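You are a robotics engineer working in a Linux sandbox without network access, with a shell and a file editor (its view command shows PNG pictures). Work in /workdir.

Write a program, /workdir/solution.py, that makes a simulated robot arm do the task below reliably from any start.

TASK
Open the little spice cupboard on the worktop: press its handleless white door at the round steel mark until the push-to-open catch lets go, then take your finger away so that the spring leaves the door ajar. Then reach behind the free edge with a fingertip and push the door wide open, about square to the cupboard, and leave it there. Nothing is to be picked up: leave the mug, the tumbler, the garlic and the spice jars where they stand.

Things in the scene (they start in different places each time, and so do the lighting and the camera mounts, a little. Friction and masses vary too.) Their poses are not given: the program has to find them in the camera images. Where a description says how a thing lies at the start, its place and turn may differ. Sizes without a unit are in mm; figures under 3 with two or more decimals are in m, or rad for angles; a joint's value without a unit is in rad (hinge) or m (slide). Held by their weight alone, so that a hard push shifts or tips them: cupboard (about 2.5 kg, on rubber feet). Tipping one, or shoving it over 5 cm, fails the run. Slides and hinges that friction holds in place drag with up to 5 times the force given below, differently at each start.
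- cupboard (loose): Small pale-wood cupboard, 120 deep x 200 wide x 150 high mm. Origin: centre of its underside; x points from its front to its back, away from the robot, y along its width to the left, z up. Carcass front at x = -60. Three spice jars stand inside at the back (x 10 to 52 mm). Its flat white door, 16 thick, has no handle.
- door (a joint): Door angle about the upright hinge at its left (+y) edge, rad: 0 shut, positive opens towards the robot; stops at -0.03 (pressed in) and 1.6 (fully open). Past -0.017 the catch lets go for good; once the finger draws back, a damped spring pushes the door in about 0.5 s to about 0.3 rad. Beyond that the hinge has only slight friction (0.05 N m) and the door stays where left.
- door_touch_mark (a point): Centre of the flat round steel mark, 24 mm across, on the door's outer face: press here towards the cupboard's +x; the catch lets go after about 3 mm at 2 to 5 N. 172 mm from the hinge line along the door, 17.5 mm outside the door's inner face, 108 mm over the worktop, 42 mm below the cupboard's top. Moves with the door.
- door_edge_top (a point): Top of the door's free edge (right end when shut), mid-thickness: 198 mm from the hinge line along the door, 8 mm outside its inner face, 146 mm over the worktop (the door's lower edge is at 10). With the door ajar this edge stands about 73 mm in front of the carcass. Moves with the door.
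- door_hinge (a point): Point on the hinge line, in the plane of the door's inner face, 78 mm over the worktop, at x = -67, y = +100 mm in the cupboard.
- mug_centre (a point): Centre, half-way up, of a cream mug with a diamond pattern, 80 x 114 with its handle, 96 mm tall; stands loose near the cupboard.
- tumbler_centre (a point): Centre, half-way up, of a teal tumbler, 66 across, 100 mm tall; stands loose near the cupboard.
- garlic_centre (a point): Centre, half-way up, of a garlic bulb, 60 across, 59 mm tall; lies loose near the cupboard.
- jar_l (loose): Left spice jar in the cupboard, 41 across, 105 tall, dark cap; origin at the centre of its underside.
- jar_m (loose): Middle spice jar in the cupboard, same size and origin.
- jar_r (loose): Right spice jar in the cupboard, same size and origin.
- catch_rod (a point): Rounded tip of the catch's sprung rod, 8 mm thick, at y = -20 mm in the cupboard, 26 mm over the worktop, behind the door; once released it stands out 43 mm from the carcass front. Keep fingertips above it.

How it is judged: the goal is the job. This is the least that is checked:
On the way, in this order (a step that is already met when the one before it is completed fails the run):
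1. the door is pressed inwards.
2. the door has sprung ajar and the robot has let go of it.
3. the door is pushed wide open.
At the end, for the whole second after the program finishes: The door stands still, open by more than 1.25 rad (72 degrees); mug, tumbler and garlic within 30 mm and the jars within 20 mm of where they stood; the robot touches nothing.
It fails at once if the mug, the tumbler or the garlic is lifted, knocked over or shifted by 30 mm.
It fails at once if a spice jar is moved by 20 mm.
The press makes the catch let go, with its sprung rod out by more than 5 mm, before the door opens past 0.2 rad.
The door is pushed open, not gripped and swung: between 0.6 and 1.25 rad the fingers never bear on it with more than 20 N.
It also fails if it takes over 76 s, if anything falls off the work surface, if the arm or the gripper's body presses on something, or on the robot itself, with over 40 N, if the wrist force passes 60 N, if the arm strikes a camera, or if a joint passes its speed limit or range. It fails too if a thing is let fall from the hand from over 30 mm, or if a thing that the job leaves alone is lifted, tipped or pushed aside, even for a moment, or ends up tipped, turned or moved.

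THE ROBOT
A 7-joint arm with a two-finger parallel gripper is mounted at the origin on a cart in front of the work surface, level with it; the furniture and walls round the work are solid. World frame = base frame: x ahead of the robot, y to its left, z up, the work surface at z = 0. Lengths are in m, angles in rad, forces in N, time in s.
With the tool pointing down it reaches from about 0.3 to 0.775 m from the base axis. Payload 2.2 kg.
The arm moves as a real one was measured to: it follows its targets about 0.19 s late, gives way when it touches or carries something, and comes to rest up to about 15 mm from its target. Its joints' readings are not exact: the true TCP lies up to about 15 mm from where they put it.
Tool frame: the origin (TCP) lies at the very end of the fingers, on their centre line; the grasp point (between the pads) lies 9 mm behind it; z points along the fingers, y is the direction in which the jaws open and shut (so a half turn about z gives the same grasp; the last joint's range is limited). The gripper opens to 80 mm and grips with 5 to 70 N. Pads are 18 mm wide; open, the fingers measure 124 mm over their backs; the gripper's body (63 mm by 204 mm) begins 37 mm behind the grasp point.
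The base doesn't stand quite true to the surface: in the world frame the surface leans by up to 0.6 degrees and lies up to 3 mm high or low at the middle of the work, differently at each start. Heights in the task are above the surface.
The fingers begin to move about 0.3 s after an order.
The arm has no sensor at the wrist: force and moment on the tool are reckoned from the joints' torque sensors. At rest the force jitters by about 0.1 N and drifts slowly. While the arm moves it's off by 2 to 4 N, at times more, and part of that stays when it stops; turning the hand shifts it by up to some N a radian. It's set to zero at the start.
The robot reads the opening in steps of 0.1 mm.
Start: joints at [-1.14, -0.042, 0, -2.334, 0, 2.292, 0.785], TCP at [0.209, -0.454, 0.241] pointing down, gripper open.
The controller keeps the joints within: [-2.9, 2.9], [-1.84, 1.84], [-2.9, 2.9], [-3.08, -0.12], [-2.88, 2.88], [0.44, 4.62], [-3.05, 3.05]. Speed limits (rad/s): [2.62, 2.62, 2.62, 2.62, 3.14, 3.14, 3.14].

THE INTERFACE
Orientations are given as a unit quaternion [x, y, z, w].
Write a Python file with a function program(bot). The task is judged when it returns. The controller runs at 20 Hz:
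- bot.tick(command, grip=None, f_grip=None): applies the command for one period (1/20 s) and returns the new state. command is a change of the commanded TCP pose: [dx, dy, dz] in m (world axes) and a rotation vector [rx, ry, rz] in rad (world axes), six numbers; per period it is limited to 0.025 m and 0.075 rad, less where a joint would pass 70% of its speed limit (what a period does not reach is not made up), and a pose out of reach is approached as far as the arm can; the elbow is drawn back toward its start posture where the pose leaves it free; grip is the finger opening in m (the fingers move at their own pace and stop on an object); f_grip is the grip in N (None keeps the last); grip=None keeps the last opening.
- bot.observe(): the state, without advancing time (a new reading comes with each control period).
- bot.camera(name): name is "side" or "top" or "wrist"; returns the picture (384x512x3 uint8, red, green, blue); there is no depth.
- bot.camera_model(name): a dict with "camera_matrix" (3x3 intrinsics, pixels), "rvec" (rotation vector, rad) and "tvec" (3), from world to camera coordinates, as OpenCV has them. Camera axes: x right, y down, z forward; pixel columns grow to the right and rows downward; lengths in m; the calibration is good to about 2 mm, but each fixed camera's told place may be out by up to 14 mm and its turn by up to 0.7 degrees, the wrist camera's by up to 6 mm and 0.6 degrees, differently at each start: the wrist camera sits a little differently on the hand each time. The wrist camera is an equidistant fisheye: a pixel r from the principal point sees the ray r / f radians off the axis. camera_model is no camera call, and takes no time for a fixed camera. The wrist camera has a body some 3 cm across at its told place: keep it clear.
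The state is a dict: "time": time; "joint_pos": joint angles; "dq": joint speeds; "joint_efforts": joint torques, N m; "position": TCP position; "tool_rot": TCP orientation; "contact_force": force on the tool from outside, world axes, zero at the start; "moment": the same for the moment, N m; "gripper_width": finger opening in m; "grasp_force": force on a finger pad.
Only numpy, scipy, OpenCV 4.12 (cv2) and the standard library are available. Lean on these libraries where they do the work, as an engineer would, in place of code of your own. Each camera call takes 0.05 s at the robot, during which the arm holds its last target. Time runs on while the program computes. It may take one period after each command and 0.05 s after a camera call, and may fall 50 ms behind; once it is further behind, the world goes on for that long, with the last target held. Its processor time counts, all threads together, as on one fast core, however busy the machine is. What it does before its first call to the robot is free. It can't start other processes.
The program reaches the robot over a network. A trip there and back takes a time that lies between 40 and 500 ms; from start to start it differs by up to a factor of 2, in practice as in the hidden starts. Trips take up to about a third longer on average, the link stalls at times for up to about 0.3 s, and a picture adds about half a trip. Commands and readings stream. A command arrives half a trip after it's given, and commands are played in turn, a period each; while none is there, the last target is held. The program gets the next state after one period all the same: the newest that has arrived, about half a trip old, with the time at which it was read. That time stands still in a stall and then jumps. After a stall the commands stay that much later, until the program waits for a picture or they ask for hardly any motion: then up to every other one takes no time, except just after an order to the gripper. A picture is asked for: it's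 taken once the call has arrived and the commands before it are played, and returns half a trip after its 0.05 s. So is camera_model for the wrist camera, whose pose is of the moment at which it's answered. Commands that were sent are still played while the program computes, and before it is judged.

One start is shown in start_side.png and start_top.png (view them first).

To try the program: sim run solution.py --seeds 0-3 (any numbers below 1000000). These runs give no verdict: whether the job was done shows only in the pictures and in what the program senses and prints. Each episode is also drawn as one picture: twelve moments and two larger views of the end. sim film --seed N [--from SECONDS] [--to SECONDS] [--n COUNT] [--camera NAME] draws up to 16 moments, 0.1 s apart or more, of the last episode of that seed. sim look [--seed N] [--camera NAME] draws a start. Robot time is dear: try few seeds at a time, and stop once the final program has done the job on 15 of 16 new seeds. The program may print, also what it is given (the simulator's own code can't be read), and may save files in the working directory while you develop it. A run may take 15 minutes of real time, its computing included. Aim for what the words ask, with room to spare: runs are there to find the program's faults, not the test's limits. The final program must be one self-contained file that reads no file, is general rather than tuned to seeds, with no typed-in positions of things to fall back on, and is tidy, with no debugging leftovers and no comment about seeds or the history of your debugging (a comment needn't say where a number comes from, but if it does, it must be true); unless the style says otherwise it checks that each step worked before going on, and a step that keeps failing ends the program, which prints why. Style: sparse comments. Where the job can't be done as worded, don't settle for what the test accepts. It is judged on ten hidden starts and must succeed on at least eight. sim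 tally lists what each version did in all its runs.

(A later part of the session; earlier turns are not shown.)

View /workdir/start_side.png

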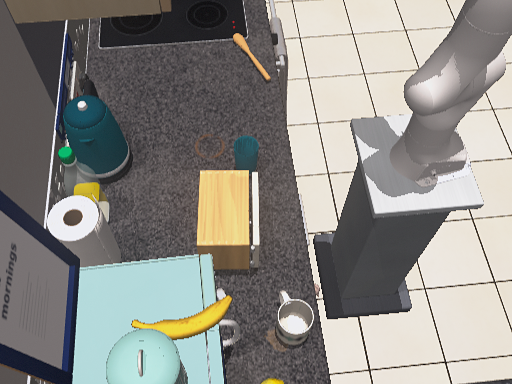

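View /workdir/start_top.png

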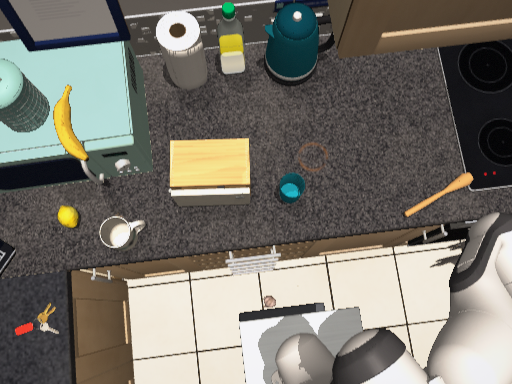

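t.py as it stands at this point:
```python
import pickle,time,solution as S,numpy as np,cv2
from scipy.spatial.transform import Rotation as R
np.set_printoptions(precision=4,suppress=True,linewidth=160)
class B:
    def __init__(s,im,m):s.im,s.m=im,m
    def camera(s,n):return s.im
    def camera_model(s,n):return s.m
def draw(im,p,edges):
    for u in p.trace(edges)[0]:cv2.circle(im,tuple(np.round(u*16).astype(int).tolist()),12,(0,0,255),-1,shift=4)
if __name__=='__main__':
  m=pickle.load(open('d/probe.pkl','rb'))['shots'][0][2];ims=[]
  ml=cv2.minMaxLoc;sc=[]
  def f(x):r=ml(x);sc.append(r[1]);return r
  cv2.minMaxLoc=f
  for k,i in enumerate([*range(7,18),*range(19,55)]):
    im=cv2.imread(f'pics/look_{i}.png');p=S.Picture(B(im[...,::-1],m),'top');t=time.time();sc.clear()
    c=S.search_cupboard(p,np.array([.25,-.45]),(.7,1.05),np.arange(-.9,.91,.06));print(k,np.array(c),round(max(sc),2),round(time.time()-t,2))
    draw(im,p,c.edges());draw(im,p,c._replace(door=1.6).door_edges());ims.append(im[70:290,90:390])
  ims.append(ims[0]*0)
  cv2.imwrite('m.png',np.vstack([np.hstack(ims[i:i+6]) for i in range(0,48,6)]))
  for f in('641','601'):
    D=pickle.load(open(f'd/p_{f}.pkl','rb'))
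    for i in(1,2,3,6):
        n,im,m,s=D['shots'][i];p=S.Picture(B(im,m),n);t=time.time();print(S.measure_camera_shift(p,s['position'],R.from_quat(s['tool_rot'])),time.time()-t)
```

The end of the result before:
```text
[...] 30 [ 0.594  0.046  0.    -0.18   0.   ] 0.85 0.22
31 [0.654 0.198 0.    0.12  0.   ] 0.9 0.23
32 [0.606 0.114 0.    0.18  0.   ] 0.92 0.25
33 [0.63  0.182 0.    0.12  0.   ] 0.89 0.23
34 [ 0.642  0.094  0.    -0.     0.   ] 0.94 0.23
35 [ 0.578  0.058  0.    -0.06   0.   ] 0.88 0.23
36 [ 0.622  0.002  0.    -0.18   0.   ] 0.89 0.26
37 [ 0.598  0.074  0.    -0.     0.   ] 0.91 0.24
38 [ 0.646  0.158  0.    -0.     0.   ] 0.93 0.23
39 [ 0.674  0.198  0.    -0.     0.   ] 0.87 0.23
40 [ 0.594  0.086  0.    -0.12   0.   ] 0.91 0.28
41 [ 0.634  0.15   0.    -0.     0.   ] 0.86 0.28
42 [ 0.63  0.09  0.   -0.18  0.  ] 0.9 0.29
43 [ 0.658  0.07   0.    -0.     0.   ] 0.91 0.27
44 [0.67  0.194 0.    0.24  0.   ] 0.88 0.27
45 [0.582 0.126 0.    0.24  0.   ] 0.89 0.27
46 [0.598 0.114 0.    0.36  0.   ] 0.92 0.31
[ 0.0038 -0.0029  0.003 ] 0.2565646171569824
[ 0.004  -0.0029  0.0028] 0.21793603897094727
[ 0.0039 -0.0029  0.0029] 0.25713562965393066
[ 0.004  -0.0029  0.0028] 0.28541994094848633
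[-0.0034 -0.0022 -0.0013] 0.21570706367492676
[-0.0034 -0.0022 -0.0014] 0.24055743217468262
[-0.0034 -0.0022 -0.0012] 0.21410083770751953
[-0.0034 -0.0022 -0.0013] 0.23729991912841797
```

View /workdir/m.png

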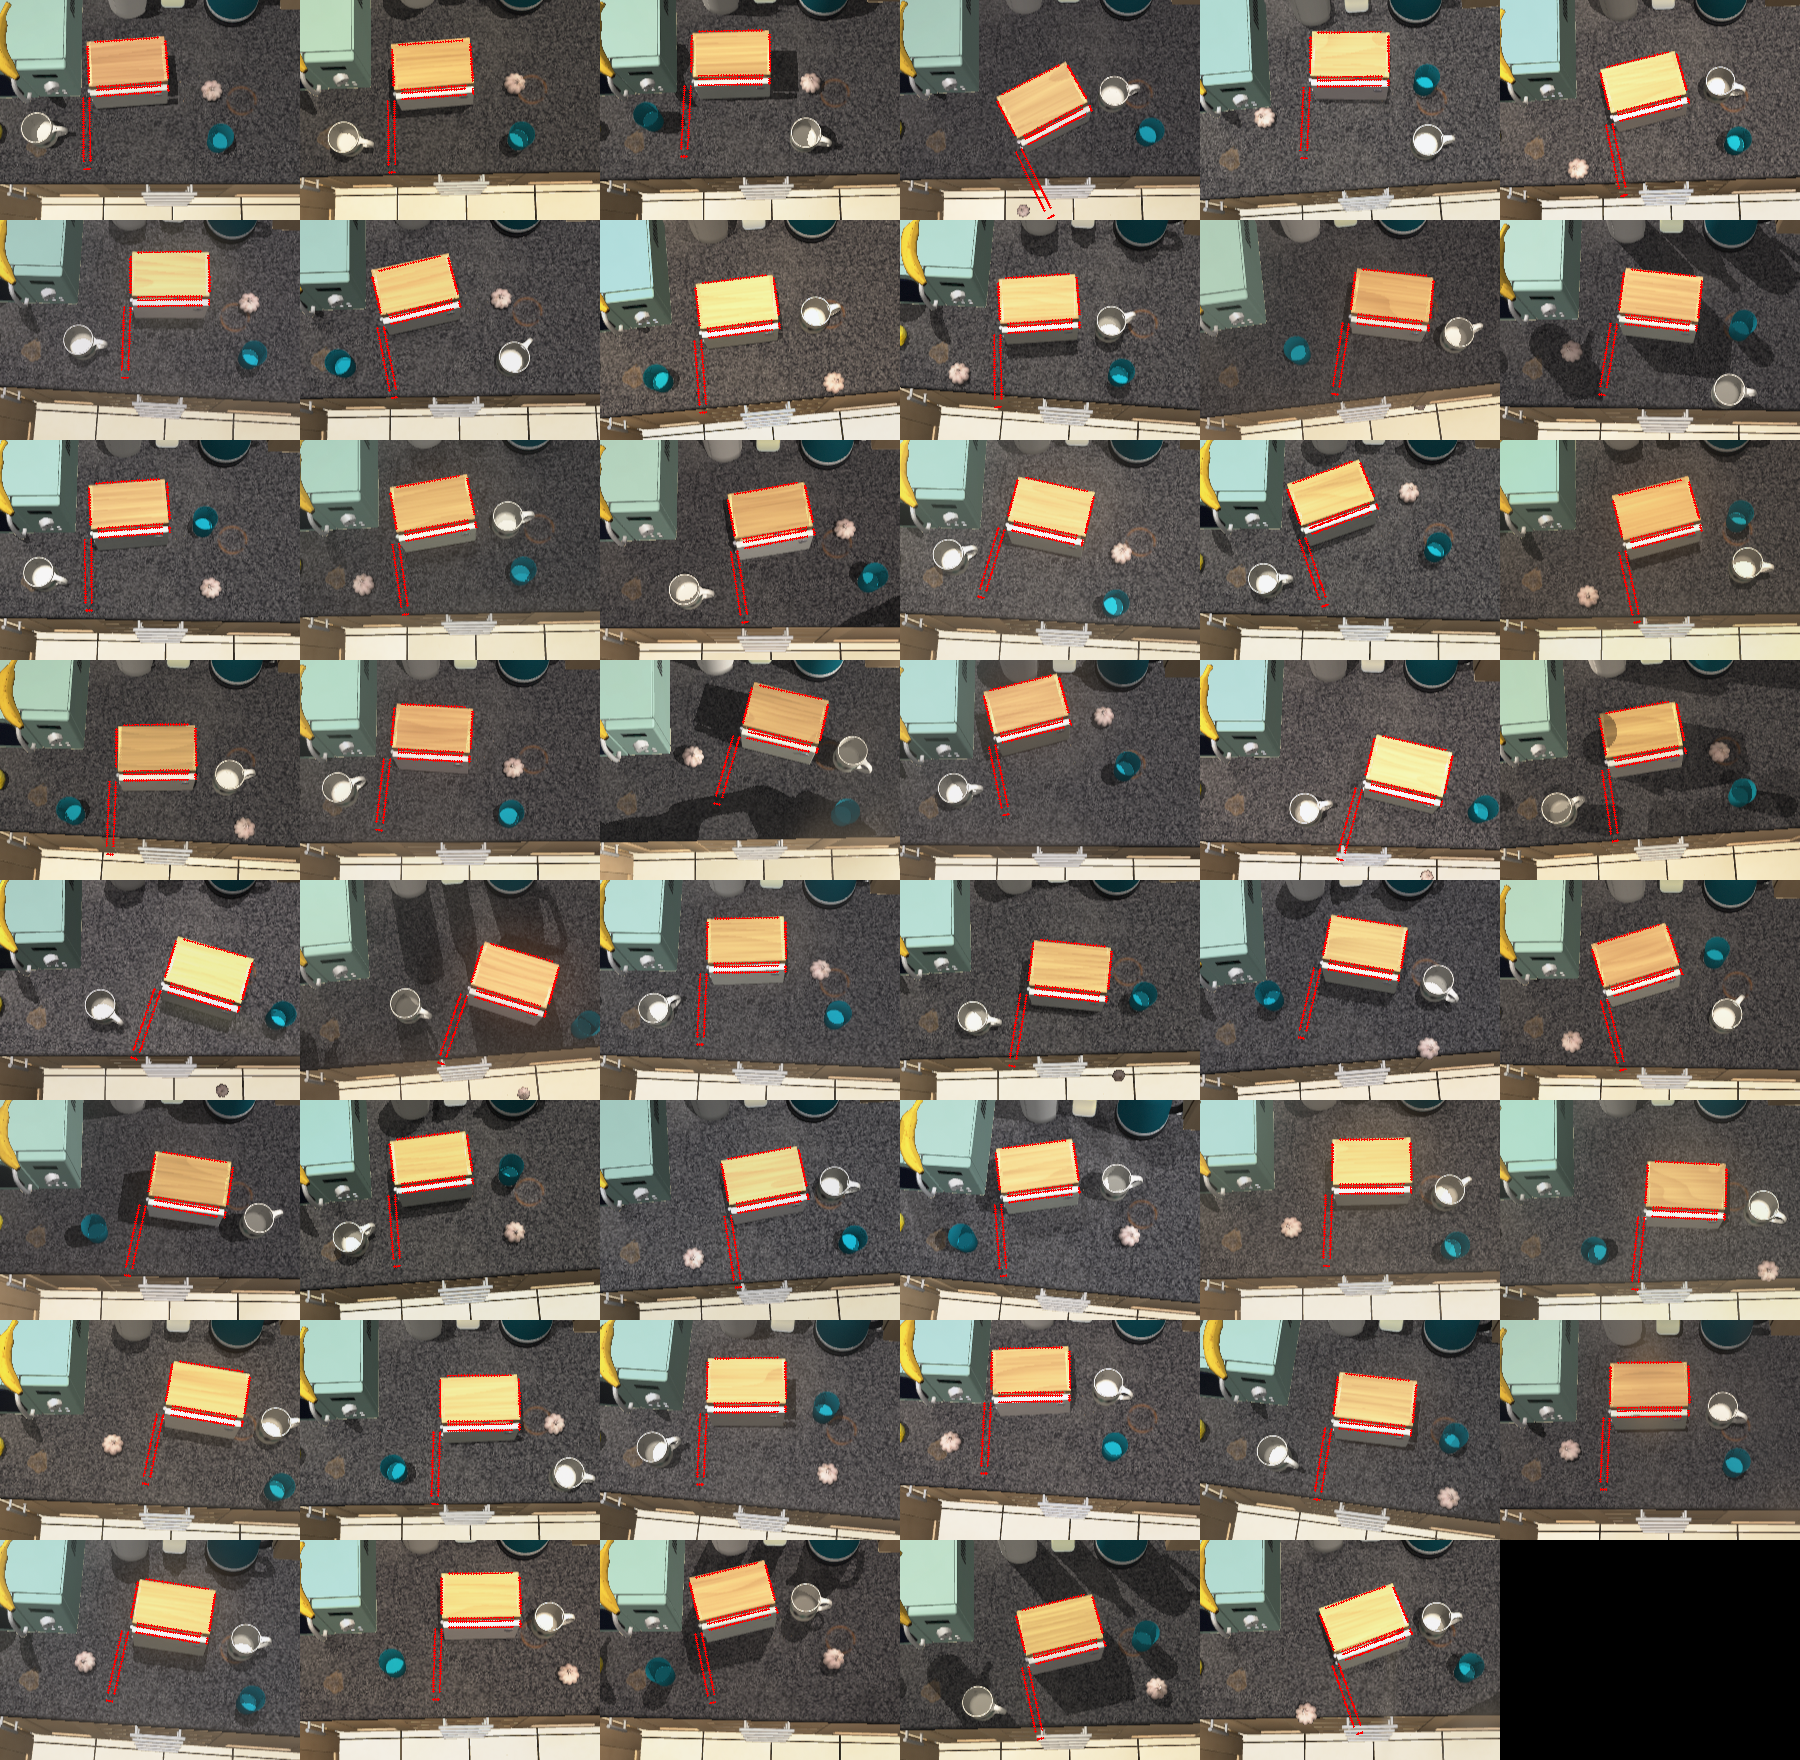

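```bash
cd /workdir; cat > wrap.py <<'E'

import pickle
class Rec:
    def __init__(s,b): s.b=b;s.log=[];s.shots=[];s.im=None;s.st=b.observe()
    def observe(s): return s.b.observe()
    def tick(s,c,**k):
        s.st=s.b.tick(c,**k);s.log.append((np.array(c),s.st));return s.st
    def camera(s,n): s.im=s.b.camera(n);return s.im
    def camera_model(s,n):
        m=s.b.camera_model(n)
        if s.im is not None: s.shots.append((n,s.im,m,s.st));s.im=None
        return m
def program(bot):
    r=Rec(bot);job=Job(r);cs=[];rep=job.report
    def report(t): rep(t);cs.append((len(r.log),len(r.shots),t,tuple(job.cupboard or ())))
    job.report=report
    try:
        job.run();job.report('done')
        print('shift',job.camera_shift*1000)
        a,c=job.arm,job.cupboard
        a.move(c.point(-0.01,-0.03,.175),c.hand());a.settle(.003);f0=a.force
        for i in range(200):
            a.step_to(a.goal-[0,0,.0003],a.goal_hand)
            if (a.force-f0)[2]>6:break
        print('top touch z err mm',1000*(a.position[2]-c.z-.15));a.move(a.goal+[0,0,.08]);a.wait()
    except Failure as f: job.report(f'stopped {f}')
    pickle.dump(dict(log=r.log,shots=r.shots,cs=cs,shift=job.camera_shift),open(f'd/r_{int(r.shots[0][1].sum())%100000}.pkl','wb'));print('file',int(r.shots[0][1].sum())%100000)
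E
cat solution.py wrap.py > dev.py; sim run dev.py --seeds 3;sim run dev.py --seeds 20
```

```text
seed 3: ran (53.09 s, 0.28 s of it while the program computed)
  peaks (forces smoothed over 0.04 s; joint_speed as a share of its limit): {'wrist_N': 9.37, 'joint_speed': 0.37}
  printed:
      7.3 s  cupboard at (0.5252, 0.1599, 0.0031), turned 0.465, door at -0.032 rad
     18.2 s  pressed 11.0 mm deep with 7.1 N
     22.1 s  cupboard at (0.5240, 0.1598, 0.0033), turned 0.456, door at 0.239 rad
     41.5 s  cupboard at (0.5208, 0.1586, 0.0034), turned 0.498, door at 1.505 rad
     41.5 s  done
    shift [ 0.86837977 -1.18408106  2.6099704 ]
    top touch z err mm 1.9870272398683775
    file 65805
seed 3 drawn, picture: /workdir/pics/film_4_3.png
1 run
seed 20: ran (49.37 s, 0.3 s of it while the program computed)
  peaks (forces smoothed over 0.04 s; joint_speed as a share of its limit): {'wrist_N': 10.07, 'joint_speed': 0.38}
  printed:
      7.4 s  cupboard at (0.6529, 0.0295, 0.0095), turned -0.276, door at -0.028 rad
     19.3 s  pressed 8.9 mm deep with 7.0 N
     22.2 s  cupboard at (0.6508, 0.0310, 0.0095), turned -0.292, door at 0.238 rad
     36.8 s  cupboard at (0.6458, 0.0320, 0.0096), turned -0.249, door at 1.476 rad
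     36.8 s  done
    shift [ 0.84774336 -0.99355787  2.27222511]
    top touch z err mm 0.9247449896088444
    file 17826
seed 20 drawn, picture: /workdir/pics/film_5_20.png
1 run
```

```bash
cd /workdir; cat > ov.py <<'E'
import sys
from t import *
ims=[]
for f in sys.argv[1:]:
    D=pickle.load(open(f'd/r_{f}.pkl','rb'))
    for nl,ns,t,c in D['cs']:
        if not t.startswith('cup'):continue
        n,im,m,s=D['shots'][ns-1];p=S.Picture(B(im,m),n);p.centre+=R.from_quat(s['tool_rot']).apply(D['shift']);p.hide_gripper(s['position'])
        im=im[...,::-1].copy();im[p.usable==0]//=2;im=cv2.resize(im,None,fx=1.3,fy=1.3,interpolation=cv2.INTER_CUBIC)
        for u in p.trace(S.Cupboard(*c).edges())[0]:cv2.circle(im,tuple(np.round(((u+.5)*1.3-.5)*16).astype(int).tolist()),16,(0,0,255),-1,shift=4)
        ims.append(im)
while len(ims)%3:ims.append(ims[0]*0)
cv2.imwrite('m.png',np.vstack([np.hstack(ims[i:i+3]) for i in range(0,len(ims),3)]))
E
python3 ov.py 65805 17826
```

View /workdir/m.png

View /workdir/pics/film_4_3.png

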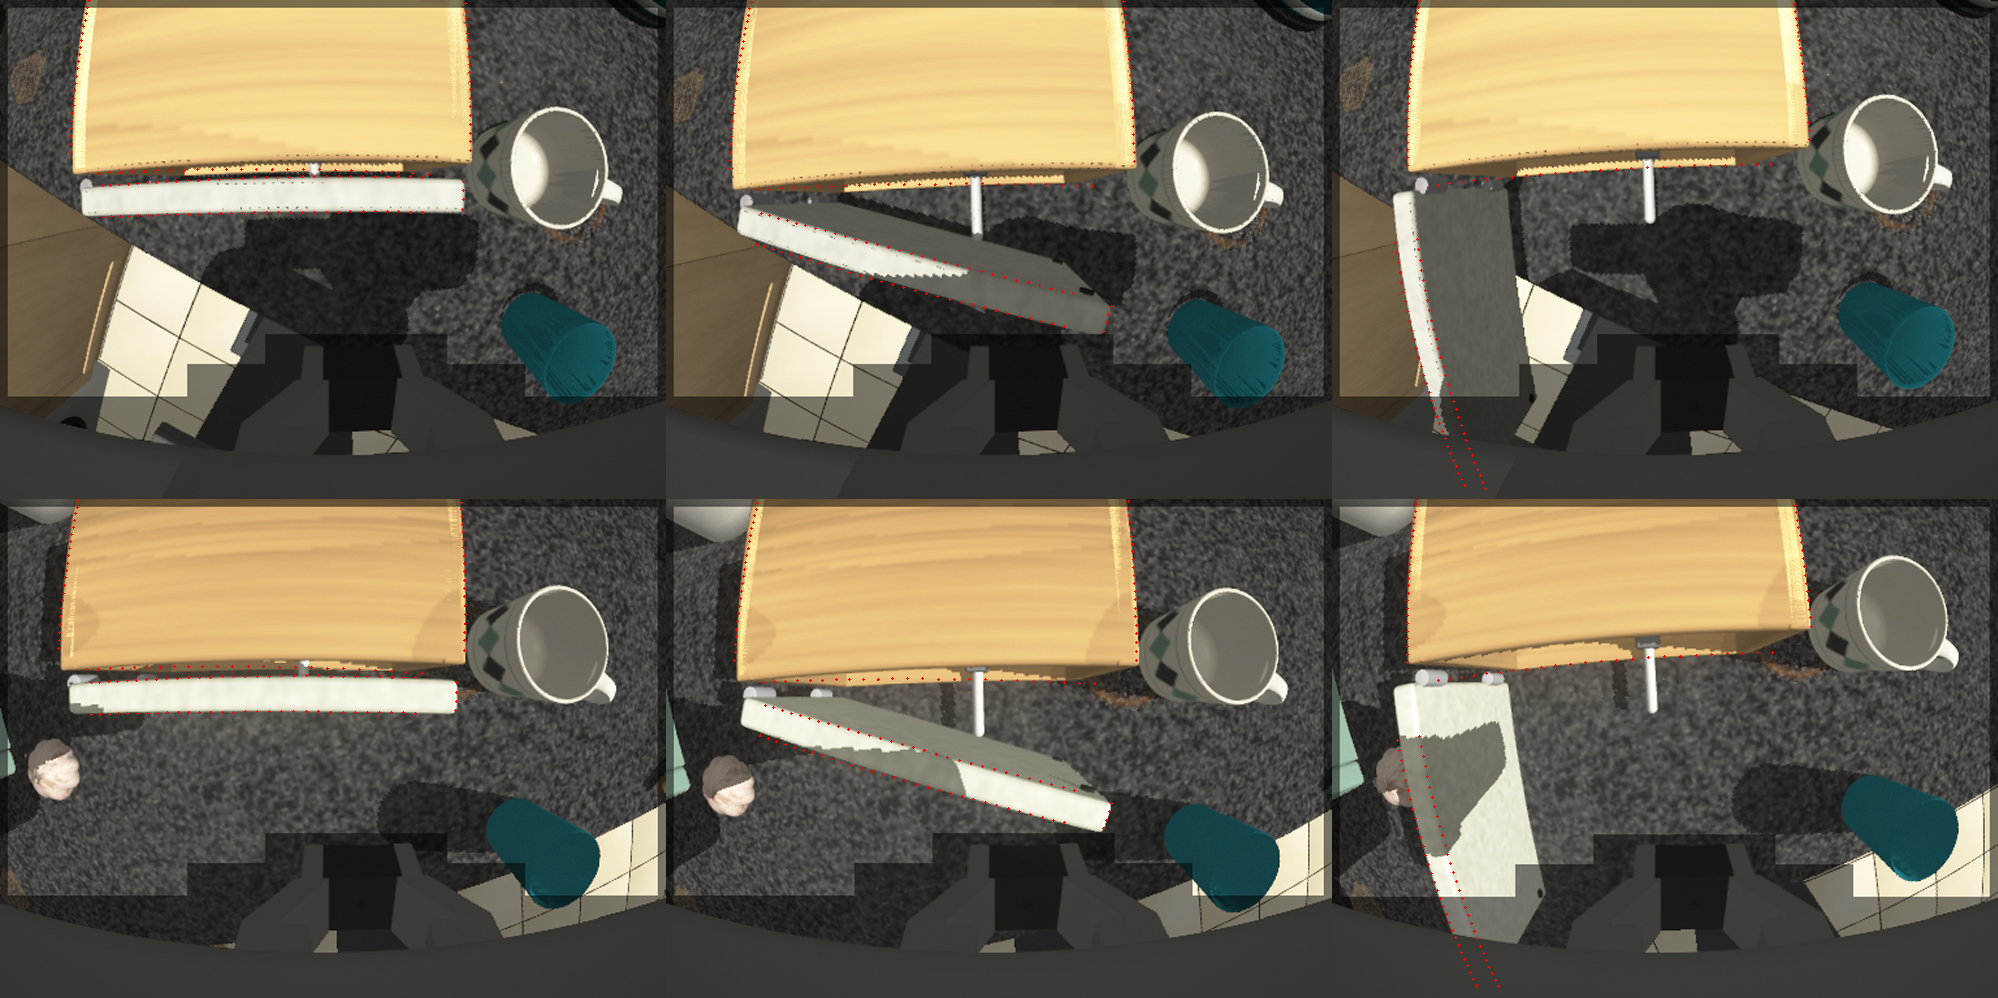

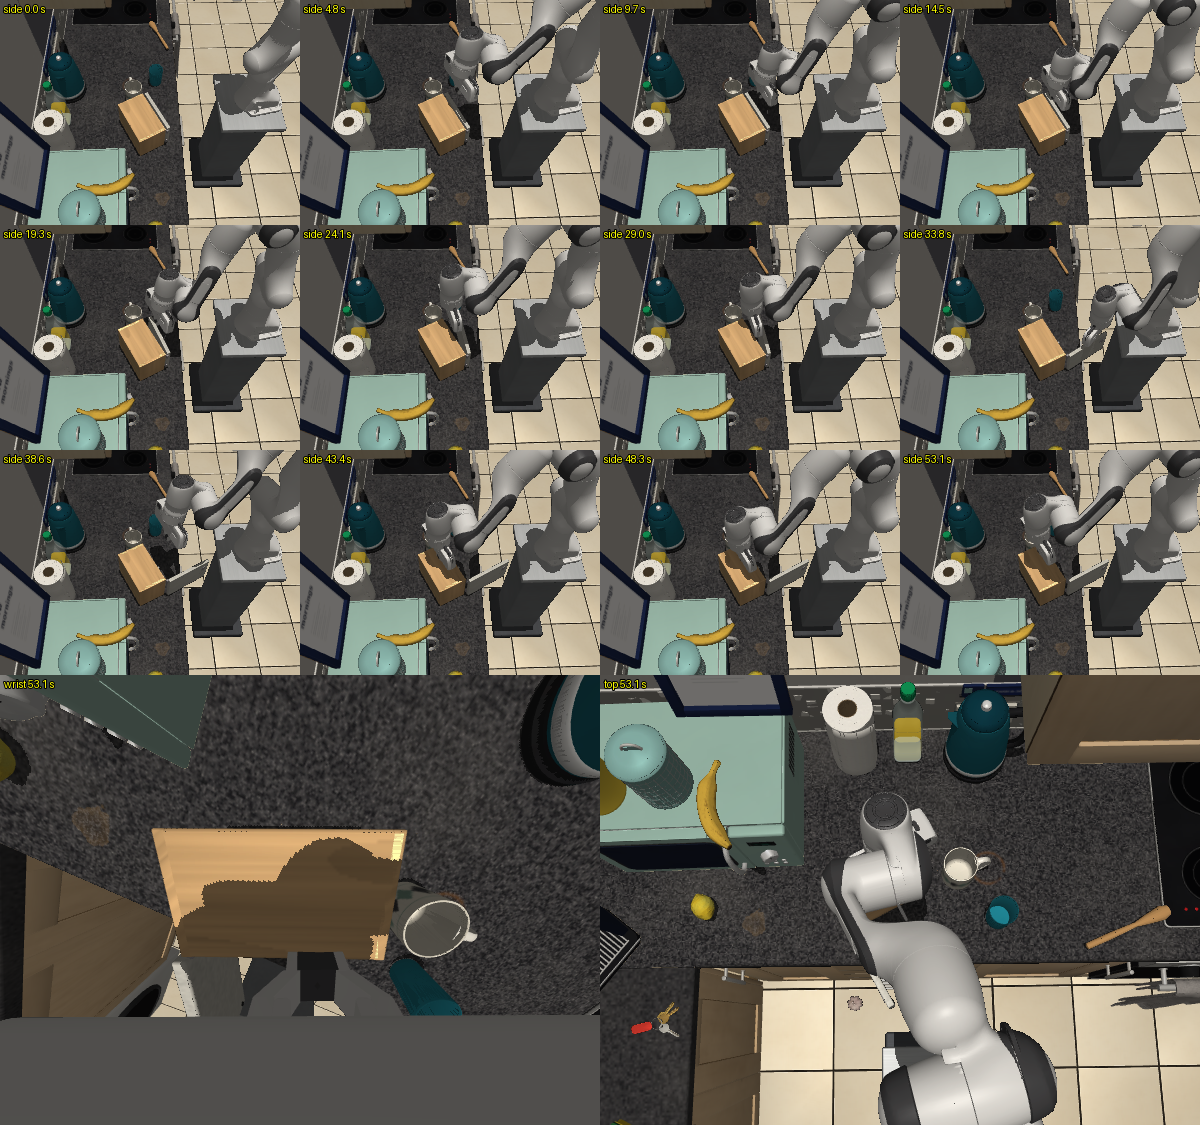

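```bash
cd /workdir; cat > lg.py <<'E'
import sys
from t import *
D=pickle.load(open(f'd/r_{sys.argv[1]}.pkl','rb'));L=D['log'];c=S.Cupboard(*D['cs'][0][3]);Rz=S.turn(-c.yaw)
cmd=L[0][1]['position']+np.cumsum([l[0][:3] for l in L],0)
np.set_printoptions(precision=1)
for i in range(0,len(L),int(sys.argv[4])):
    s=L[i][1]
    if float(sys.argv[2])<s['time']<float(sys.argv[3]):print(f"{s['time']:.2f}",Rz.apply(cmd[i]-c.point(0,0,0))*1000,Rz.apply(s['position']-c.point(0,0,0))*1000,Rz.apply(s['contact_force']),f"{np.abs(s['dq']).max():.3f}",np.round(s['joint_pos'],2).tolist())
E
python3 lg.py 65805 7 42 4
```

```text
7.04 [-120.5  -45.5  223.2] [-119.8  -46.2  220.1] [-1.2  0.1 -0.3] 0.033 [0.07, -0.24, 0.07, -2.66, 0.17, 2.58, 0.29]
7.23 [-120.5  -45.5  223.2] [-119.8  -46.1  220.1] [-1.  -0.1 -0.3] 0.033 [0.07, -0.24, 0.06, -2.66, 0.17, 2.58, 0.29]
8.07 [-120.7  -46.1  220.7] [-119.9  -46.1  220.1] [-1.1 -0.1 -0.5] 0.002 [0.09, -0.24, 0.05, -2.66, 0.17, 2.58, 0.29]
8.27 [-121.9  -50.3  203.7] [-119.9  -46.2  220. ] [-1.  -0.2 -0.5] 0.009 [0.09, -0.24, 0.05, -2.66, 0.17, 2.58, 0.29]
8.46 [-123.9  -56.9  177. ] [-121.3  -47.1  217.8] [-1.3  0.5 -0.1] 0.158 [0.09, -0.24, 0.04, -2.67, 0.17, 2.59, 0.29]
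8.68 [-126.   -64.   148.4] [-125.8  -51.2  202.7] [-1.4  0.8  0.3] 0.363 [0.09, -0.21, 0.03, -2.69, 0.17, 2.65, 0.29]
8.87 [-127.6  -69.7  125.5] [-129.   -57.8  177.6] [-1.8  0.6 -0.8] 0.448 [0.1, -0.15, 0.01, -2.71, 0.18, 2.73, 0.27]
9.07 [-128.3  -72.   116.2] [-131.1  -64.3  148.7] [-1.   0.8 -0.7] 0.420 [0.11, -0.06, -0.0, -2.71, 0.22, 2.82, 0.22]
9.25 [-122.   -72.   113.2] [-133.8  -68.5  126.7] [-1.7 -0.  -0.1] 0.286 [0.11, 0.0, -0.0, -2.71, 0.28, 2.88, 0.16]
9.47 [-111.2  -72.   108. ] [-135.4  -70.9  115.3] [-2.3  0.5 -1. ] 0.071 [0.11, 0.04, -0.0, -2.71, 0.31, 2.91, 0.14]
9.85 [-107.3  -72.   106.2] [-120.4  -72.8  112.2] [-2.4  0.4 -1.1] 0.154 [0.11, 0.08, -0.0, -2.67, 0.31, 2.91, 0.14]
10.05 [-107.3  -72.   106.2] [-115.7  -73.2  108.1] [-1.8  0.7 -0.2] 0.060 [0.11, 0.1, 0.0, -2.65, 0.31, 2.92, 0.14]
10.24 [-105.8  -71.8  106. ] [-114.9  -73.1  107.2] [-2.  -0.  -0.3] 0.007 [0.11, 0.11, 0.0, -2.65, 0.31, 2.92, 0.14]
10.45 [-99.6 -70.8 105.3] [-114.4  -72.2  107.3] [-2.6  0.4 -0.8] 0.011 [0.11, 0.11, 0.01, -2.65, 0.31, 2.92, 0.14]
10.83 [-99.6 -70.8 105.3] [-107.7  -69.8  107.7] [-2.5  0.  -0.9] 0.040 [0.11, 0.12, 0.02, -2.64, 0.32, 2.94, 0.14]
11.03 [-99.6 -70.8 105.3] [-106.7  -69.6  106.8] [-2.2 -0.1 -0.7] 0.012 [0.11, 0.12, 0.02, -2.64, 0.32, 2.94, 0.14]
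11.22 [-98.9 -71.1 105.2] [-106.5  -69.6  106.7] [-2.3 -0.1 -0.6] 0.026 [0.11, 0.12, 0.02, -2.64, 0.32, 2.94, 0.14]
11.43 [-97.9 -71.5 105.1] [-106.4  -69.7  106.7] [-2.4  0.  -1.1] 0.021 [0.11, 0.12, 0.03, -2.64, 0.32, 2.94, 0.14]
11.63 [-96.9 -71.9 105. ] [-105.9  -69.8  107. ] [-2.6  0.4 -1.1] 0.025 [0.1, 0.12, 0.03, -2.64, 0.32, 2.94, 0.14]
11.83 [-95.9 -72.2 104.9] [-104.9  -70.1  107. ] [-2.9  0.3 -1.6] 0.023 [0.1, 0.13, 0.04, -2.63, 0.32, 2.94, 0.14]
12.04 [-94.9 -72.5 104.8] [-103.8  -70.4  106.9] [-2.6  0.7 -1.6] 0.022 [0.09, 0.13, 0.04, -2.63, 0.32, 2.94, 0.14]
12.23 [-93.9 -72.7 104.7] [-102.9  -70.7  106.7] [-2.4  0.3 -1.7] 0.020 [0.09, 0.13, 0.05, -2.63, 0.32, 2.94, 0.14]
12.44 [-92.9 -72.9 104.6] [-101.7  -70.9  106.6] [-2.6  0.3 -1.4] 0.018 [0.08, 0.13, 0.05, -2.62, 0.32, 2.94, 0.14]
12.62 [-91.9 -73.1 104.6] [-100.8  -71.1  106.5] [-2.3  0.5 -2. ] 0.016 [0.08, 0.14, 0.05, -2.62, 0.32, 2.94, 0.14]
12.83 [-90.9 -73.2 104.5] [-99.7 -71.2 106.4] [-3.   0.7 -1.4] 0.016 [0.08, 0.14, 0.06, -2.62, 0.32, 2.94, 0.15]
12.99 [-89.9 -73.4 104.5] [-98.8 -71.3 106.4] [-2.7  0.8 -2.1] 0.015 [0.08, 0.14, 0.06, -2.62, 0.32, 2.94, 0.15]
13.23 [-88.9 -73.5 104.5] [-97.6 -71.5 106.3] [-2.7  0.6 -1.9] 0.019 [0.07, 0.14, 0.06, -2.61, 0.31, 2.94, 0.15]
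13.43 [-87.9 -73.5 104.5] [-96.6 -71.7 106.2] [-2.4  0.6 -2. ] 0.020 [0.07, 0.15, 0.06, -2.61, 0.31, 2.94, 0.15]
13.63 [-86.9 -73.6 104.5] [-95.5 -71.8 106.2] [-1.9  0.9 -2.1] 0.020 [0.07, 0.15, 0.07, -2.61, 0.31, 2.94, 0.16]
13.83 [-85.9 -73.6 104.5] [-94.5 -71.9 106.2] [-2.2  0.8 -1.4] 0.018 [0.07, 0.15, 0.07, -2.6, 0.3, 2.94, 0.16]
14.03 [-84.9 -73.6 104.5] [-93.4 -72.  106.2] [-2.3  1.  -1.5] 0.019 [0.06, 0.15, 0.07, -2.6, 0.3, 2.94, 0.17]
14.22 [-83.9 -73.6 104.5] [-92.5 -72.  106.2] [-2.1  1.1 -1.3] 0.019 [0.06, 0.15, 0.07, -2.6, 0.3, 2.94, 0.17]
14.43 [-82.9 -73.6 104.5] [-91.4 -72.1 106.2] [-2.1  0.4 -1.6] 0.018 [0.06, 0.16, 0.07, -2.6, 0.29, 2.94, 0.17]
14.62 [-81.9 -73.6 104.5] [-90.4 -72.1 106.2] [-3.   1.1 -1.9] 0.019 [0.06, 0.16, 0.08, -2.59, 0.29, 2.94, 0.18]
14.83 [-80.9 -73.6 104.5] [-89.3 -72.2 106.1] [-3.3  1.1 -1.9] 0.019 [0.06, 0.16, 0.08, -2.59, 0.28, 2.94, 0.18]
15.03 [-79.9 -73.6 104.5] [-88.3 -72.2 106.1] [-3.6  1.  -2.1] 0.017 [0.06, 0.16, 0.08, -2.59, 0.28, 2.94, 0.18]
15.24 [-78.9 -73.6 104.5] [-87.8 -72.3 106. ] [-4.3  0.9 -0.8] 0.017 [0.06, 0.16, 0.08, -2.59, 0.28, 2.94, 0.19]
15.44 [-77.9 -73.6 104.5] [-87.7 -72.2 106.1] [-4.8  0.6 -1.1] 0.017 [0.05, 0.16, 0.08, -2.59, 0.27, 2.94, 0.19]
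15.63 [-76.9 -73.6 104.5] [-87.5 -72.3 106.1] [-4.8  0.8 -0.5] 0.016 [0.05, 0.16, 0.08, -2.59, 0.27, 2.94, 0.19]
15.82 [-75.9 -73.6 104.5] [-87.2 -72.3 106.1] [-4.9  0.2 -0.1] 0.014 [0.05, 0.16, 0.08, -2.59, 0.27, 2.94, 0.2]
16.03 [-74.9 -73.6 104.5] [-87.  -72.3 106.1] [-5.6  0.4  0.1] 0.016 [0.05, 0.16, 0.08, -2.59, 0.27, 2.94, 0.2]
16.24 [-73.9 -73.6 104.5] [-86.7 -72.3 106.1] [-6.   0.4  0.5] 0.015 [0.05, 0.16, 0.08, -2.58, 0.26, 2.94, 0.2]
16.43 [-72.9 -73.6 104.5] [-86.2 -72.4 106.1] [-6.3  0.4  0.7] 0.016 [0.05, 0.17, 0.08, -2.58, 0.26, 2.94, 0.2]
16.62 [-71.9 -73.6 104.5] [-85.3 -72.4 106.1] [-6.6  0.7  0.5] 0.014 [0.05, 0.17, 0.08, -2.58, 0.26, 2.94, 0.21]
16.83 [-70.9 -73.6 104.5] [-85.  -72.5 106.1] [-7.6  0.8  0.5] 0.014 [0.05, 0.17, 0.08, -2.58, 0.25, 2.94, 0.21]
17.03 [-69.9 -73.6 104.5] [-84.4 -72.5 106.1] [-7.5  1.1  0.9] 0.014 [0.05, 0.17, 0.09, -2.58, 0.25, 2.94, 0.21]
17.23 [-68.9 -73.6 104.5] [-83.6 -72.5 106.2] [-6.6  1.1  1.3] 0.013 [0.05, 0.17, 0.09, -2.58, 0.25, 2.94, 0.21]
17.43 [-67.9 -73.6 104.5] [-82.6 -72.6 106.2] [-7.2  1.6  1.6] 0.015 [0.05, 0.17, 0.09, -2.57, 0.25, 2.94, 0.22]
17.63 [-66.9 -73.6 104.5] [-82.5 -72.7 106.2] [-8.5  1.6  2.6] 0.014 [0.05, 0.17, 0.09, -2.57, 0.24, 2.94, 0.22]
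17.83 [-65.9 -73.6 104.5] [-82.4 -72.6 106.2] [-8.8  1.8  2.8] 0.013 [0.05, 0.17, 0.09, -2.57, 0.24, 2.94, 0.22]
18.03 [-64.9 -73.6 104.5] [-82.4 -72.6 106.2] [-9.4  1.8  3. ] 0.012 [0.05, 0.17, 0.09, -2.57, 0.24, 2.94, 0.22]
18.23 [-64.5 -73.6 104.5] [-82.4 -72.6 106.2] [-9.8  1.6  3.2] 0.013 [0.05, 0.17, 0.09, -2.57, 0.23, 2.94, 0.23]
18.44 [-72.8 -73.6 105.8] [-82.3 -72.6 106.2] [-10.4   1.5   3.5] 0.014 [0.05, 0.17, 0.09, -2.57, 0.23, 2.94, 0.23]
18.62 [-89.2 -73.6 108.4] [-82.3 -72.7 106.2] [-10.    1.7   3.5] 0.014 [0.05, 0.17, 0.09, -2.57, 0.23, 2.94, 0.23]
18.83 [-109.7  -73.6  111.6] [-82.7 -72.7 106.1] [-5.   2.   2.4] 0.070 [0.04, 0.17, 0.09, -2.57, 0.23, 2.94, 0.23]
19.03 [-130.7  -73.6  114.8] [-87.5 -73.8 104. ] [-0.5 -0.1 -0.4] 0.116 [0.02, 0.17, 0.11, -2.58, 0.24, 2.94, 0.22]
19.23 [-148.5  -73.6  117.6] [-104.   -75.4  103.1] [-1.1  0.  -0.8] 0.281 [-0.0, 0.14, 0.12, -2.62, 0.27, 2.94, 0.18]
19.43 [-159.1  -73.6  119.2] [-124.6  -75.8  106.8] [-0.5 -0.2 -1.1] 0.289 [-0.02, 0.09, 0.13, -2.68, 0.33, 2.94, 0.12]
19.63 [-160.6  -73.6  128.8] [-143.   -74.6  111.2] [-0.8 -0.7 -1.6] 0.230 [-0.03, 0.04, 0.13, -2.73, 0.37, 2.94, 0.07]
19.83 [-160.6  -73.6  170.1] [-154.7  -72.4  114.3] [-0.1  0.2 -1.2] 0.127 [-0.03, 0.01, 0.13, -2.77, 0.4, 2.94, 0.05]
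20.04 [-153.9  -68.6  185.5] [-155.7  -73.   123.3] [-2.   0.6 -2.9] 0.313 [-0.03, -0.03, 0.13, -2.78, 0.39, 2.93, 0.05]
20.23 [-124.1  -46.6  212.2] [-153.9  -73.4  153.7] [-2.7  0.5 -2.5] 0.602 [-0.04, -0.13, 0.12, -2.78, 0.33, 2.84, 0.1]
20.67 [-117.3  -41.6  218.3] [-126.4  -49.6  209. ] [-1.7  0.2 -0.6] 0.346 [-0.02, -0.24, 0.17, -2.72, 0.24, 2.69, 0.25]
20.86 [-117.3  -41.6  218.3] [-118.3  -42.7  215.5] [-2.3 -0.5 -2.1] 0.025 [-0.01, -0.24, 0.17, -2.7, 0.23, 2.67, 0.28]
21.07 [-117.3  -41.6  218.3] [-118.6  -42.7  215.4] [-1.9 -0.5 -2.3] 0.029 [-0.01, -0.24, 0.17, -2.7, 0.23, 2.67, 0.29]
21.25 [-117.3  -41.6  218.3] [-118.8  -43.2  215.4] [-2.2 -0.4 -1.7] 0.056 [-0.01, -0.24, 0.17, -2.7, 0.22, 2.67, 0.29]
21.46 [-117.3  -41.6  218.3] [-118.8  -43.3  215.7] [-1.9 -0.5 -1.6] 0.061 [0.0, -0.24, 0.15, -2.7, 0.22, 2.67, 0.3]
21.65 [-117.3  -41.6  218.3] [-118.7  -43.2  215.8] [-2.  -0.5 -1.8] 0.059 [0.01, -0.24, 0.14, -2.7, 0.21, 2.67, 0.3]
21.85 [-117.3  -41.6  218.3] [-118.7  -43.2  216. ] [-1.7 -0.4 -1.4] 0.056 [0.02, -0.24, 0.13, -2.7, 0.21, 2.67, 0.3]
22.07 [-117.3  -41.6  218.3] [-118.6  -43.1  216.1] [-1.7 -0.3 -1.5] 0.052 [0.04, -0.24, 0.12, -2.7, 0.2, 2.67, 0.31]
22.80 [-101.8  -53.7  197.9] [-118.6  -43.1  216.3] [-1.7 -0.3 -1.3] 0.001 [0.05, -0.24, 0.1, -2.7, 0.19, 2.67, 0.31]
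22.98 [-81.4 -69.7 171.2] [-119.1  -43.1  215.1] [-1.7 -1.  -0.5] 0.409 [0.05, -0.24, 0.1, -2.7, 0.18, 2.66, 0.33]
23.37 [-80.1 -70.7 169.5] [-93.1 -60.6 181.2] [-1.4 -0.6 -0.6] 0.646 [0.03, -0.03, 0.1, -2.52, 0.02, 2.55, 0.6]
23.58 [-80.1 -70.7 169.5] [-82.5 -67.3 164.9] [-1.5  0.2 -1.5] 0.110 [0.03, 0.05, 0.1, -2.46, 0.01, 2.54, 0.62]
23.77 [-80.1 -70.7 169.5] [-81.3 -68.2 165. ] [-1.8  1.  -0.7] 0.016 [0.03, 0.05, 0.1, -2.45, 0.01, 2.53, 0.63]
23.98 [-84.1 -71.1 173.1] [-81.2 -69.1 165.4] [-1.9  1.3 -0.6] 0.010 [0.03, 0.05, 0.1, -2.45, 0.01, 2.53, 0.63]
24.36 [-86.7 -71.4 175.5] [-85.1 -71.3 166.1] [-0.8  1.7 -1.1] 0.172 [0.03, 0.05, 0.09, -2.45, -0.0, 2.5, 0.63]
24.56 [-86.7 -71.4 175.5] [-86.3 -72.1 168.6] [-0.7  0.6 -1.7] 0.027 [0.03, 0.04, 0.09, -2.44, -0.0, 2.48, 0.63]
24.76 [-86.7 -71.4 175.5] [-86.5 -71.9 169. ] [-0.9  0.4 -1.7] 0.023 [0.03, 0.04, 0.08, -2.44, -0.0, 2.48, 0.63]
24.96 [-86.7 -71.4 175.5] [-86.5 -71.8 168.9] [-0.8  0.4 -1.8] 0.024 [0.04, 0.04, 0.08, -2.44, -0.0, 2.48, 0.63]
25.16 [-86.7 -71.4 175.5] [-86.5 -71.8 168.9] [-0.8  0.6 -1.8] 0.021 [0.04, 0.04, 0.07, -2.44, -0.0, 2.48, 0.63]
25.36 [-86.7 -71.4 175.5] [-86.6 -71.9 168.9] [-0.7  0.6 -1.8] 0.020 [0.05, 0.04, 0.07, -2.44, -0.0, 2.48, 0.63]
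25.56 [-86.7 -71.4 175.5] [-86.5 -71.9 168.9] [-0.8  0.7 -1.8] 0.020 [0.05, 0.04, 0.07, -2.44, -0.0, 2.48, 0.63]
25.76 [-86.7 -71.4 175.5] [-86.6 -71.9 168.9] [-0.8  0.7 -1.6] 0.016 [0.06, 0.04, 0.06, -2.44, -0.0, 2.48, 0.63]
25.96 [-87.7 -69.3 177.4] [-86.6 -71.9 168.9] [-0.9  0.6 -1.8] 0.016 [0.06, 0.04, 0.06, -2.44, -0.0, 2.48, 0.63]
26.34 [-87.9 -68.7 177.8] [-86.  -70.3 170.4] [-1.1  0.7 -2.1] 0.022 [0.07, 0.04, 0.06, -2.44, -0.0, 2.48, 0.63]
26.54 [-87.9 -68.7 177.6] [-85.7 -69.7 171.6] [-0.7  0.4 -2.1] 0.007 [0.07, 0.04, 0.05, -2.44, -0.0, 2.48, 0.63]
26.74 [-87.9 -68.7 172.4] [-85.8 -70.  171.7] [-1.   0.3 -2. ] 0.014 [0.07, 0.04, 0.05, -2.44, -0.0, 2.48, 0.63]
26.94 [-87.9 -68.7 162.3] [-85.9 -70.  171.7] [-0.8  0.2 -2. ] 0.013 [0.07, 0.04, 0.05, -2.44, -0.0, 2.48, 0.63]
27.12 [-87.9 -68.7 150.3] [-86.8 -69.8 170.8] [-0.6  0.  -1.1] 0.027 [0.07, 0.04, 0.05, -2.44, -0.0, 2.48, 0.63]
27.34 [-87.9 -68.7 138.9] [-90.5 -68.5 163.8] [-1.9 -0.3 -0.7] 0.097 [0.08, 0.05, 0.05, -2.45, -0.0, 2.48, 0.63]
27.54 [-87.9 -68.7 131. ] [-91.3 -68.3 152.2] [-1.6  0.8 -1.1] 0.152 [0.08, 0.07, 0.04, -2.45, -0.01, 2.5, 0.64]
27.93 [-87.9 -68.7 128.8] [-91.1 -68.5 132.7] [-1.7 -1.1  0.2] 0.070 [0.08, 0.12, 0.04, -2.45, -0.01, 2.55, 0.64]
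28.12 [-87.9 -68.7 128.8] [-91.1 -68.5 130.2] [-2.3 -0.5 -0.2] 0.003 [0.08, 0.13, 0.04, -2.45, -0.01, 2.55, 0.64]
28.32 [-86.  -69.2 124.1] [-91.  -68.5 130.2] [-2.1 -0.6 -0.1] 0.006 [0.09, 0.13, 0.04, -2.45, -0.01, 2.56, 0.64]
28.70 [-84.7 -69.5 120.9] [-88.  -69.4 127.5] [-1.1  0.5 -0.3] 0.178 [0.09, 0.13, 0.03, -2.46, -0.01, 2.59, 0.64]
28.90 [-84.7 -69.5 120.9] [-87.6 -69.3 123. ] [-0.7  0.2 -0.9] 0.029 [0.09, 0.15, 0.03, -2.46, -0.01, 2.61, 0.64]
29.09 [-85.3 -69.4 120.9] [-87.4 -69.4 122.5] [-1.   0.  -0.5] 0.007 [0.09, 0.15, 0.03, -2.46, -0.01, 2.61, 0.64]
29.30 [-88.  -69.  120.9] [-87.4 -69.4 122.5] [-1.   0.3 -0.5] 0.006 [0.09, 0.15, 0.03, -2.46, -0.01, 2.61, 0.64]
29.50 [-92.7 -68.3 120.9] [-87.6 -69.5 122.3] [-0.5  0.2 -0.5] 0.010 [0.09, 0.15, 0.03, -2.46, -0.01, 2.61, 0.64]
29.68 [-99.  -67.1 120.9] [-89.3 -69.5 121. ] [0.3 0.1 0.2] 0.038 [0.09, 0.15, 0.03, -2.47, -0.01, 2.61, 0.64]
29.90 [-106.8  -65.2  120.9] [-93.1 -69.1 118. ] [0.1 0.  0.4] 0.060 [0.09, 0.15, 0.02, -2.48, -0.01, 2.62, 0.64]
30.10 [-115.9  -62.5  120.9] [-98.6 -68.7 115.5] [-0.2 -0.8 -0.1] 0.134 [0.09, 0.14, 0.02, -2.49, -0.01, 2.63, 0.65]
30.30 [-126.   -59.   120.9] [-105.6  -67.1  115.3] [ 1.2 -1.2 -2.6] 0.199 [0.1, 0.13, 0.02, -2.52, -0.01, 2.64, 0.69]
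30.50 [-136.7  -54.3  120.9] [-113.5  -64.9  115.1] [ 0.4 -1.  -3.2] 0.233 [0.1, 0.11, 0.01, -2.55, -0.01, 2.65, 0.73]
30.70 [-147.8  -48.5  120.9] [-123.4  -61.5  115. ] [ 1.1 -0.9 -1.6] 0.272 [0.1, 0.08, 0.01, -2.58, -0.01, 2.66, 0.78]
30.90 [-159.1  -41.6  120.9] [-134.4  -56.8  114.9] [ 0.8 -0.9 -1.7] 0.304 [0.1, 0.06, 0.01, -2.62, -0.02, 2.67, 0.84]
31.09 [-170.1  -33.5  120.9] [-145.3  -51.3  114.9] [ 1.6 -0.8 -2.6] 0.333 [0.11, 0.03, 0.01, -2.65, -0.02, 2.67, 0.9]
31.30 [-180.6  -24.4  120.9] [-157.1  -44.3  115.2] [ 1.  -0.8 -2.4] 0.354 [0.11, -0.0, 0.01, -2.7, -0.02, 2.68, 0.97]
31.49 [-190.4  -14.4  120.9] [-167.7  -37.2  115.7] [ 1.7 -0.4 -2. ] 0.369 [0.12, -0.03, 0.01, -2.73, -0.02, 2.69, 1.04]
31.69 [-199.3   -3.7  120.9] [-178.5  -28.4  116.1] [ 1.5 -0.8 -1.9] 0.392 [0.13, -0.07, 0.02, -2.77, -0.02, 2.69, 1.12]
31.89 [-207.2    7.4  120.9] [-188.6  -18.5  116.3] [ 1.6 -1.9 -2.2] 0.406 [0.13, -0.1, 0.03, -2.81, -0.02, 2.7, 1.2]
32.11 [-213.9   18.6  120.9] [-198.5   -7.2  116.6] [ 1.  -1.5 -2. ] 0.416 [0.14, -0.13, 0.05, -2.85, -0.02, 2.7, 1.29]
32.30 [-219.5   29.7  120.9] [-206.1    3.1  117. ] [-0.  -1.2 -2.4] 0.418 [0.15, -0.16, 0.07, -2.88, -0.02, 2.7, 1.37]
32.50 [-223.9   40.4  120.9] [-212.9   13.8  117.4] [ 0.4 -2.  -2.4] 0.389 [0.16, -0.19, 0.09, -2.91, -0.02, 2.7, 1.45]
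32.70 [-227.3   50.3  120.9] [-218.6   24.9  117.6] [ 0.9 -1.9 -1. ] 0.350 [0.17, -0.21, 0.11, -2.93, -0.01, 2.7, 1.52]
32.90 [-229.8   59.2  120.9] [-223.1   35.5  117.7] [ 1.8 -2.2 -1.8] 0.324 [0.18, -0.23, 0.13, -2.95, 0.01, 2.7, 1.59]
33.10 [-231.5   66.8  120.9] [-226.5   45.2  117.7] [ 0.9 -1.5 -0.8] 0.290 [0.19, -0.24, 0.15, -2.97, 0.03, 2.7, 1.65]
33.30 [-232.6   72.8  120.9] [-229.    53.9  117.8] [ 1.  -1.9 -2.2] 0.253 [0.2, -0.26, 0.18, -2.98, 0.05, 2.7, 1.7]
33.50 [-233.3   77.   120.9] [-230.7   61.1  117.8] [-0.3 -2.3 -2.7] 0.209 [0.21, -0.27, 0.19, -2.99, 0.07, 2.7, 1.75]
33.70 [-233.6   79.2  120.9] [-231.8   66.7  117.8] [ 0.2 -1.3 -2.6] 0.154 [0.22, -0.27, 0.21, -2.99, 0.08, 2.7, 1.79]
34.11 [-233.6   79.5  120.9] [-232.8   72.3  117.9] [ 0.5 -2.  -2.2] 0.025 [0.22, -0.28, 0.22, -2.99, 0.09, 2.7, 1.82]
34.31 [-233.6   79.5  120.9] [-232.8   72.4  117.9] [ 0.9 -1.9 -2.2] 0.003 [0.22, -0.28, 0.22, -2.99, 0.09, 2.7, 1.82]
34.51 [-236.7   85.4  124.4] [-232.8   72.4  117.9] [ 0.9 -1.8 -2.1] 0.002 [0.22, -0.28, 0.22, -2.99, 0.09, 2.7, 1.82]
34.91 [-237.5   86.9  125.3] [-235.3   80.8  120.5] [ 0.  -2.4 -2.3] 0.118 [0.25, -0.3, 0.22, -3.01, 0.14, 2.7, 1.82]
35.11 [-237.5   86.9  125.3] [-236.8   82.7  122.5] [ 0.1 -1.8 -2.6] 0.041 [0.26, -0.32, 0.22, -3.02, 0.15, 2.7, 1.82]
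35.30 [-237.4   83.7  125.3] [-237.2   82.7  122.9] [ 0.1 -1.4 -2.4] 0.001 [0.26, -0.32, 0.22, -3.02, 0.15, 2.7, 1.82]
35.51 [-236.9   70.   125.3] [-237.2   82.7  122.9] [ 0.1 -1.5 -2.3] 0.001 [0.26, -0.32, 0.22, -3.02, 0.15, 2.7, 1.82]
35.69 [-236.8   66.5  129.6] [-237.3   81.6  122.8] [-0.2 -0.3 -0.9] 0.084 [0.26, -0.32, 0.22, -3.02, 0.15, 2.7, 1.82]
35.91 [-236.7   64.7  155.8] [-237.6   73.8  123.1] [-0.2  0.6 -1.3] 0.114 [0.25, -0.32, 0.19, -3.02, 0.15, 2.7, 1.8]
36.11 [-236.7   62.5  184.9] [-237.    69.5  127.1] [-0.6  0.  -2.8] 0.274 [0.25, -0.34, 0.18, -3.02, 0.15, 2.69, 1.78]
36.31 [-236.4   61.6  194.3] [-236.2   68.   148.9] [-0.5  0.2 -2.6] 0.663 [0.25, -0.42, 0.17, -3.01, 0.15, 2.58, 1.78]
36.50 [-229.9   56.1  196. ] [-234.4   66.9  178.2] [-0.4 -0.4 -1.5] 0.469 [0.25, -0.53, 0.17, -2.99, 0.15, 2.47, 1.77]
36.71 [-216.7   44.8  199.5] [-234.3   65.3  192.1] [-0.4  0.2 -1.8] 0.203 [0.25, -0.58, 0.16, -2.99, 0.14, 2.43, 1.76]
36.89 [-199.1   29.9  204.2] [-233.1   60.1  194.1] [-1.5  0.5 -1.3] 0.528 [0.25, -0.58, 0.14, -2.98, 0.11, 2.43, 1.69]
37.11 [-179.5   13.1  209.4] [-222.3   47.7  201. ] [-0.4  0.5 -1.7] 0.858 [0.25, -0.56, 0.1, -2.96, 0.07, 2.45, 1.54]
37.31 [-160.2   -3.4  214.5] [-205.3   30.3  207. ] [-1.   0.2 -1.2] 1.072 [0.25, -0.52, 0.04, -2.92, 0.03, 2.49, 1.35]
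37.51 [-143.5  -17.6  219. ] [-186.3   11.4  212.3] [-1.2  0.6 -1. ] 1.155 [0.26, -0.47, -0.03, -2.87, -0.0, 2.53, 1.12]
37.71 [-131.7  -27.6  222.1] [-167.3   -4.3  217. ] [-2.7  0.7 -1.8] 1.109 [0.29, -0.41, -0.1, -2.82, -0.01, 2.56, 0.89]
37.90 [-127.3  -31.4  223.3] [-151.9  -17.9  220.5] [-2.1  2.  -1.4] 0.888 [0.32, -0.37, -0.16, -2.78, -0.01, 2.58, 0.7]
38.30 [-127.3  -31.4  223.3] [-136.   -31.9  222.6] [-2.4 -1.  -0.9] 0.099 [0.35, -0.31, -0.21, -2.73, 0.0, 2.6, 0.5]
38.50 [-127.3  -31.4  223.3] [-135.4  -31.8  222.4] [-2.5 -0.8 -1.2] 0.032 [0.35, -0.31, -0.21, -2.73, 0.0, 2.6, 0.49]
38.70 [-127.3  -31.4  223.3] [-135.3  -31.6  222.4] [-2.1 -0.9 -1. ] 0.029 [0.35, -0.31, -0.21, -2.73, 0.01, 2.6, 0.48]
38.90 [-127.3  -31.4  223.3] [-135.2  -31.4  222.4] [-2.2 -0.8 -1.2] 0.029 [0.35, -0.31, -0.21, -2.73, 0.01, 2.6, 0.48]
39.09 [-127.3  -31.4  223.3] [-134.8  -30.1  222.5] [-1.8 -0.7 -0.7] 0.031 [0.35, -0.31, -0.2, -2.73, 0.02, 2.6, 0.47]
39.31 [-127.3  -31.4  223.3] [-134.4  -29.1  222.7] [-1.4 -1.  -0.4] 0.043 [0.34, -0.31, -0.2, -2.73, 0.03, 2.6, 0.47]
39.50 [-127.3  -31.4  223.3] [-134.5  -29.3  222.7] [-1.2 -0.6 -0.6] 0.043 [0.33, -0.31, -0.19, -2.73, 0.03, 2.6, 0.47]
39.70 [-124.1  -35.1  222.3] [-134.5  -29.4  222.7] [-1.3 -0.5 -0.1] 0.041 [0.33, -0.31, -0.18, -2.73, 0.04, 2.6, 0.46]
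40.10 [-119.3  -40.5  220.8] [-131.2  -33.4  222.7] [-1.8  0.6 -1.2] 0.099 [0.31, -0.3, -0.17, -2.72, 0.04, 2.61, 0.45]
40.29 [-119.3  -40.5  220.8] [-127.7  -38.   220.8] [-2.1  0.6 -1.2] 0.069 [0.3, -0.28, -0.16, -2.71, 0.04, 2.62, 0.44]
40.49 [-119.3  -40.5  220.8] [-126.6  -38.4  219.7] [-2.4 -0.1 -1.1] 0.033 [0.3, -0.27, -0.16, -2.7, 0.04, 2.62, 0.44]
40.69 [-119.3  -40.5  220.8] [-126.4  -38.4  219.9] [-2.8  0.2 -1.1] 0.033 [0.29, -0.27, -0.15, -2.7, 0.04, 2.62, 0.44]
40.88 [-119.3  -40.5  220.8] [-126.4  -38.5  220. ] [-2.7  0.3 -0.9] 0.032 [0.29, -0.27, -0.15, -2.7, 0.04, 2.62, 0.44]
41.09 [-119.3  -40.5  220.8] [-126.4  -38.5  220.1] [-2.7  0.4 -1. ] 0.029 [0.28, -0.27, -0.14, -2.7, 0.05, 2.62, 0.43]
41.29 [-119.3  -40.5  220.8] [-126.4  -38.5  220.2] [-2.6  0.2 -1.2] 0.027 [0.28, -0.27, -0.14, -2.7, 0.05, 2.62, 0.43]
41.49 [-119.3  -40.5  220.8] [-126.4  -38.6  220.3] [-2.5  0.2 -1.3] 0.022 [0.27, -0.27, -0.13, -2.7, 0.05, 2.62, 0.43]
```

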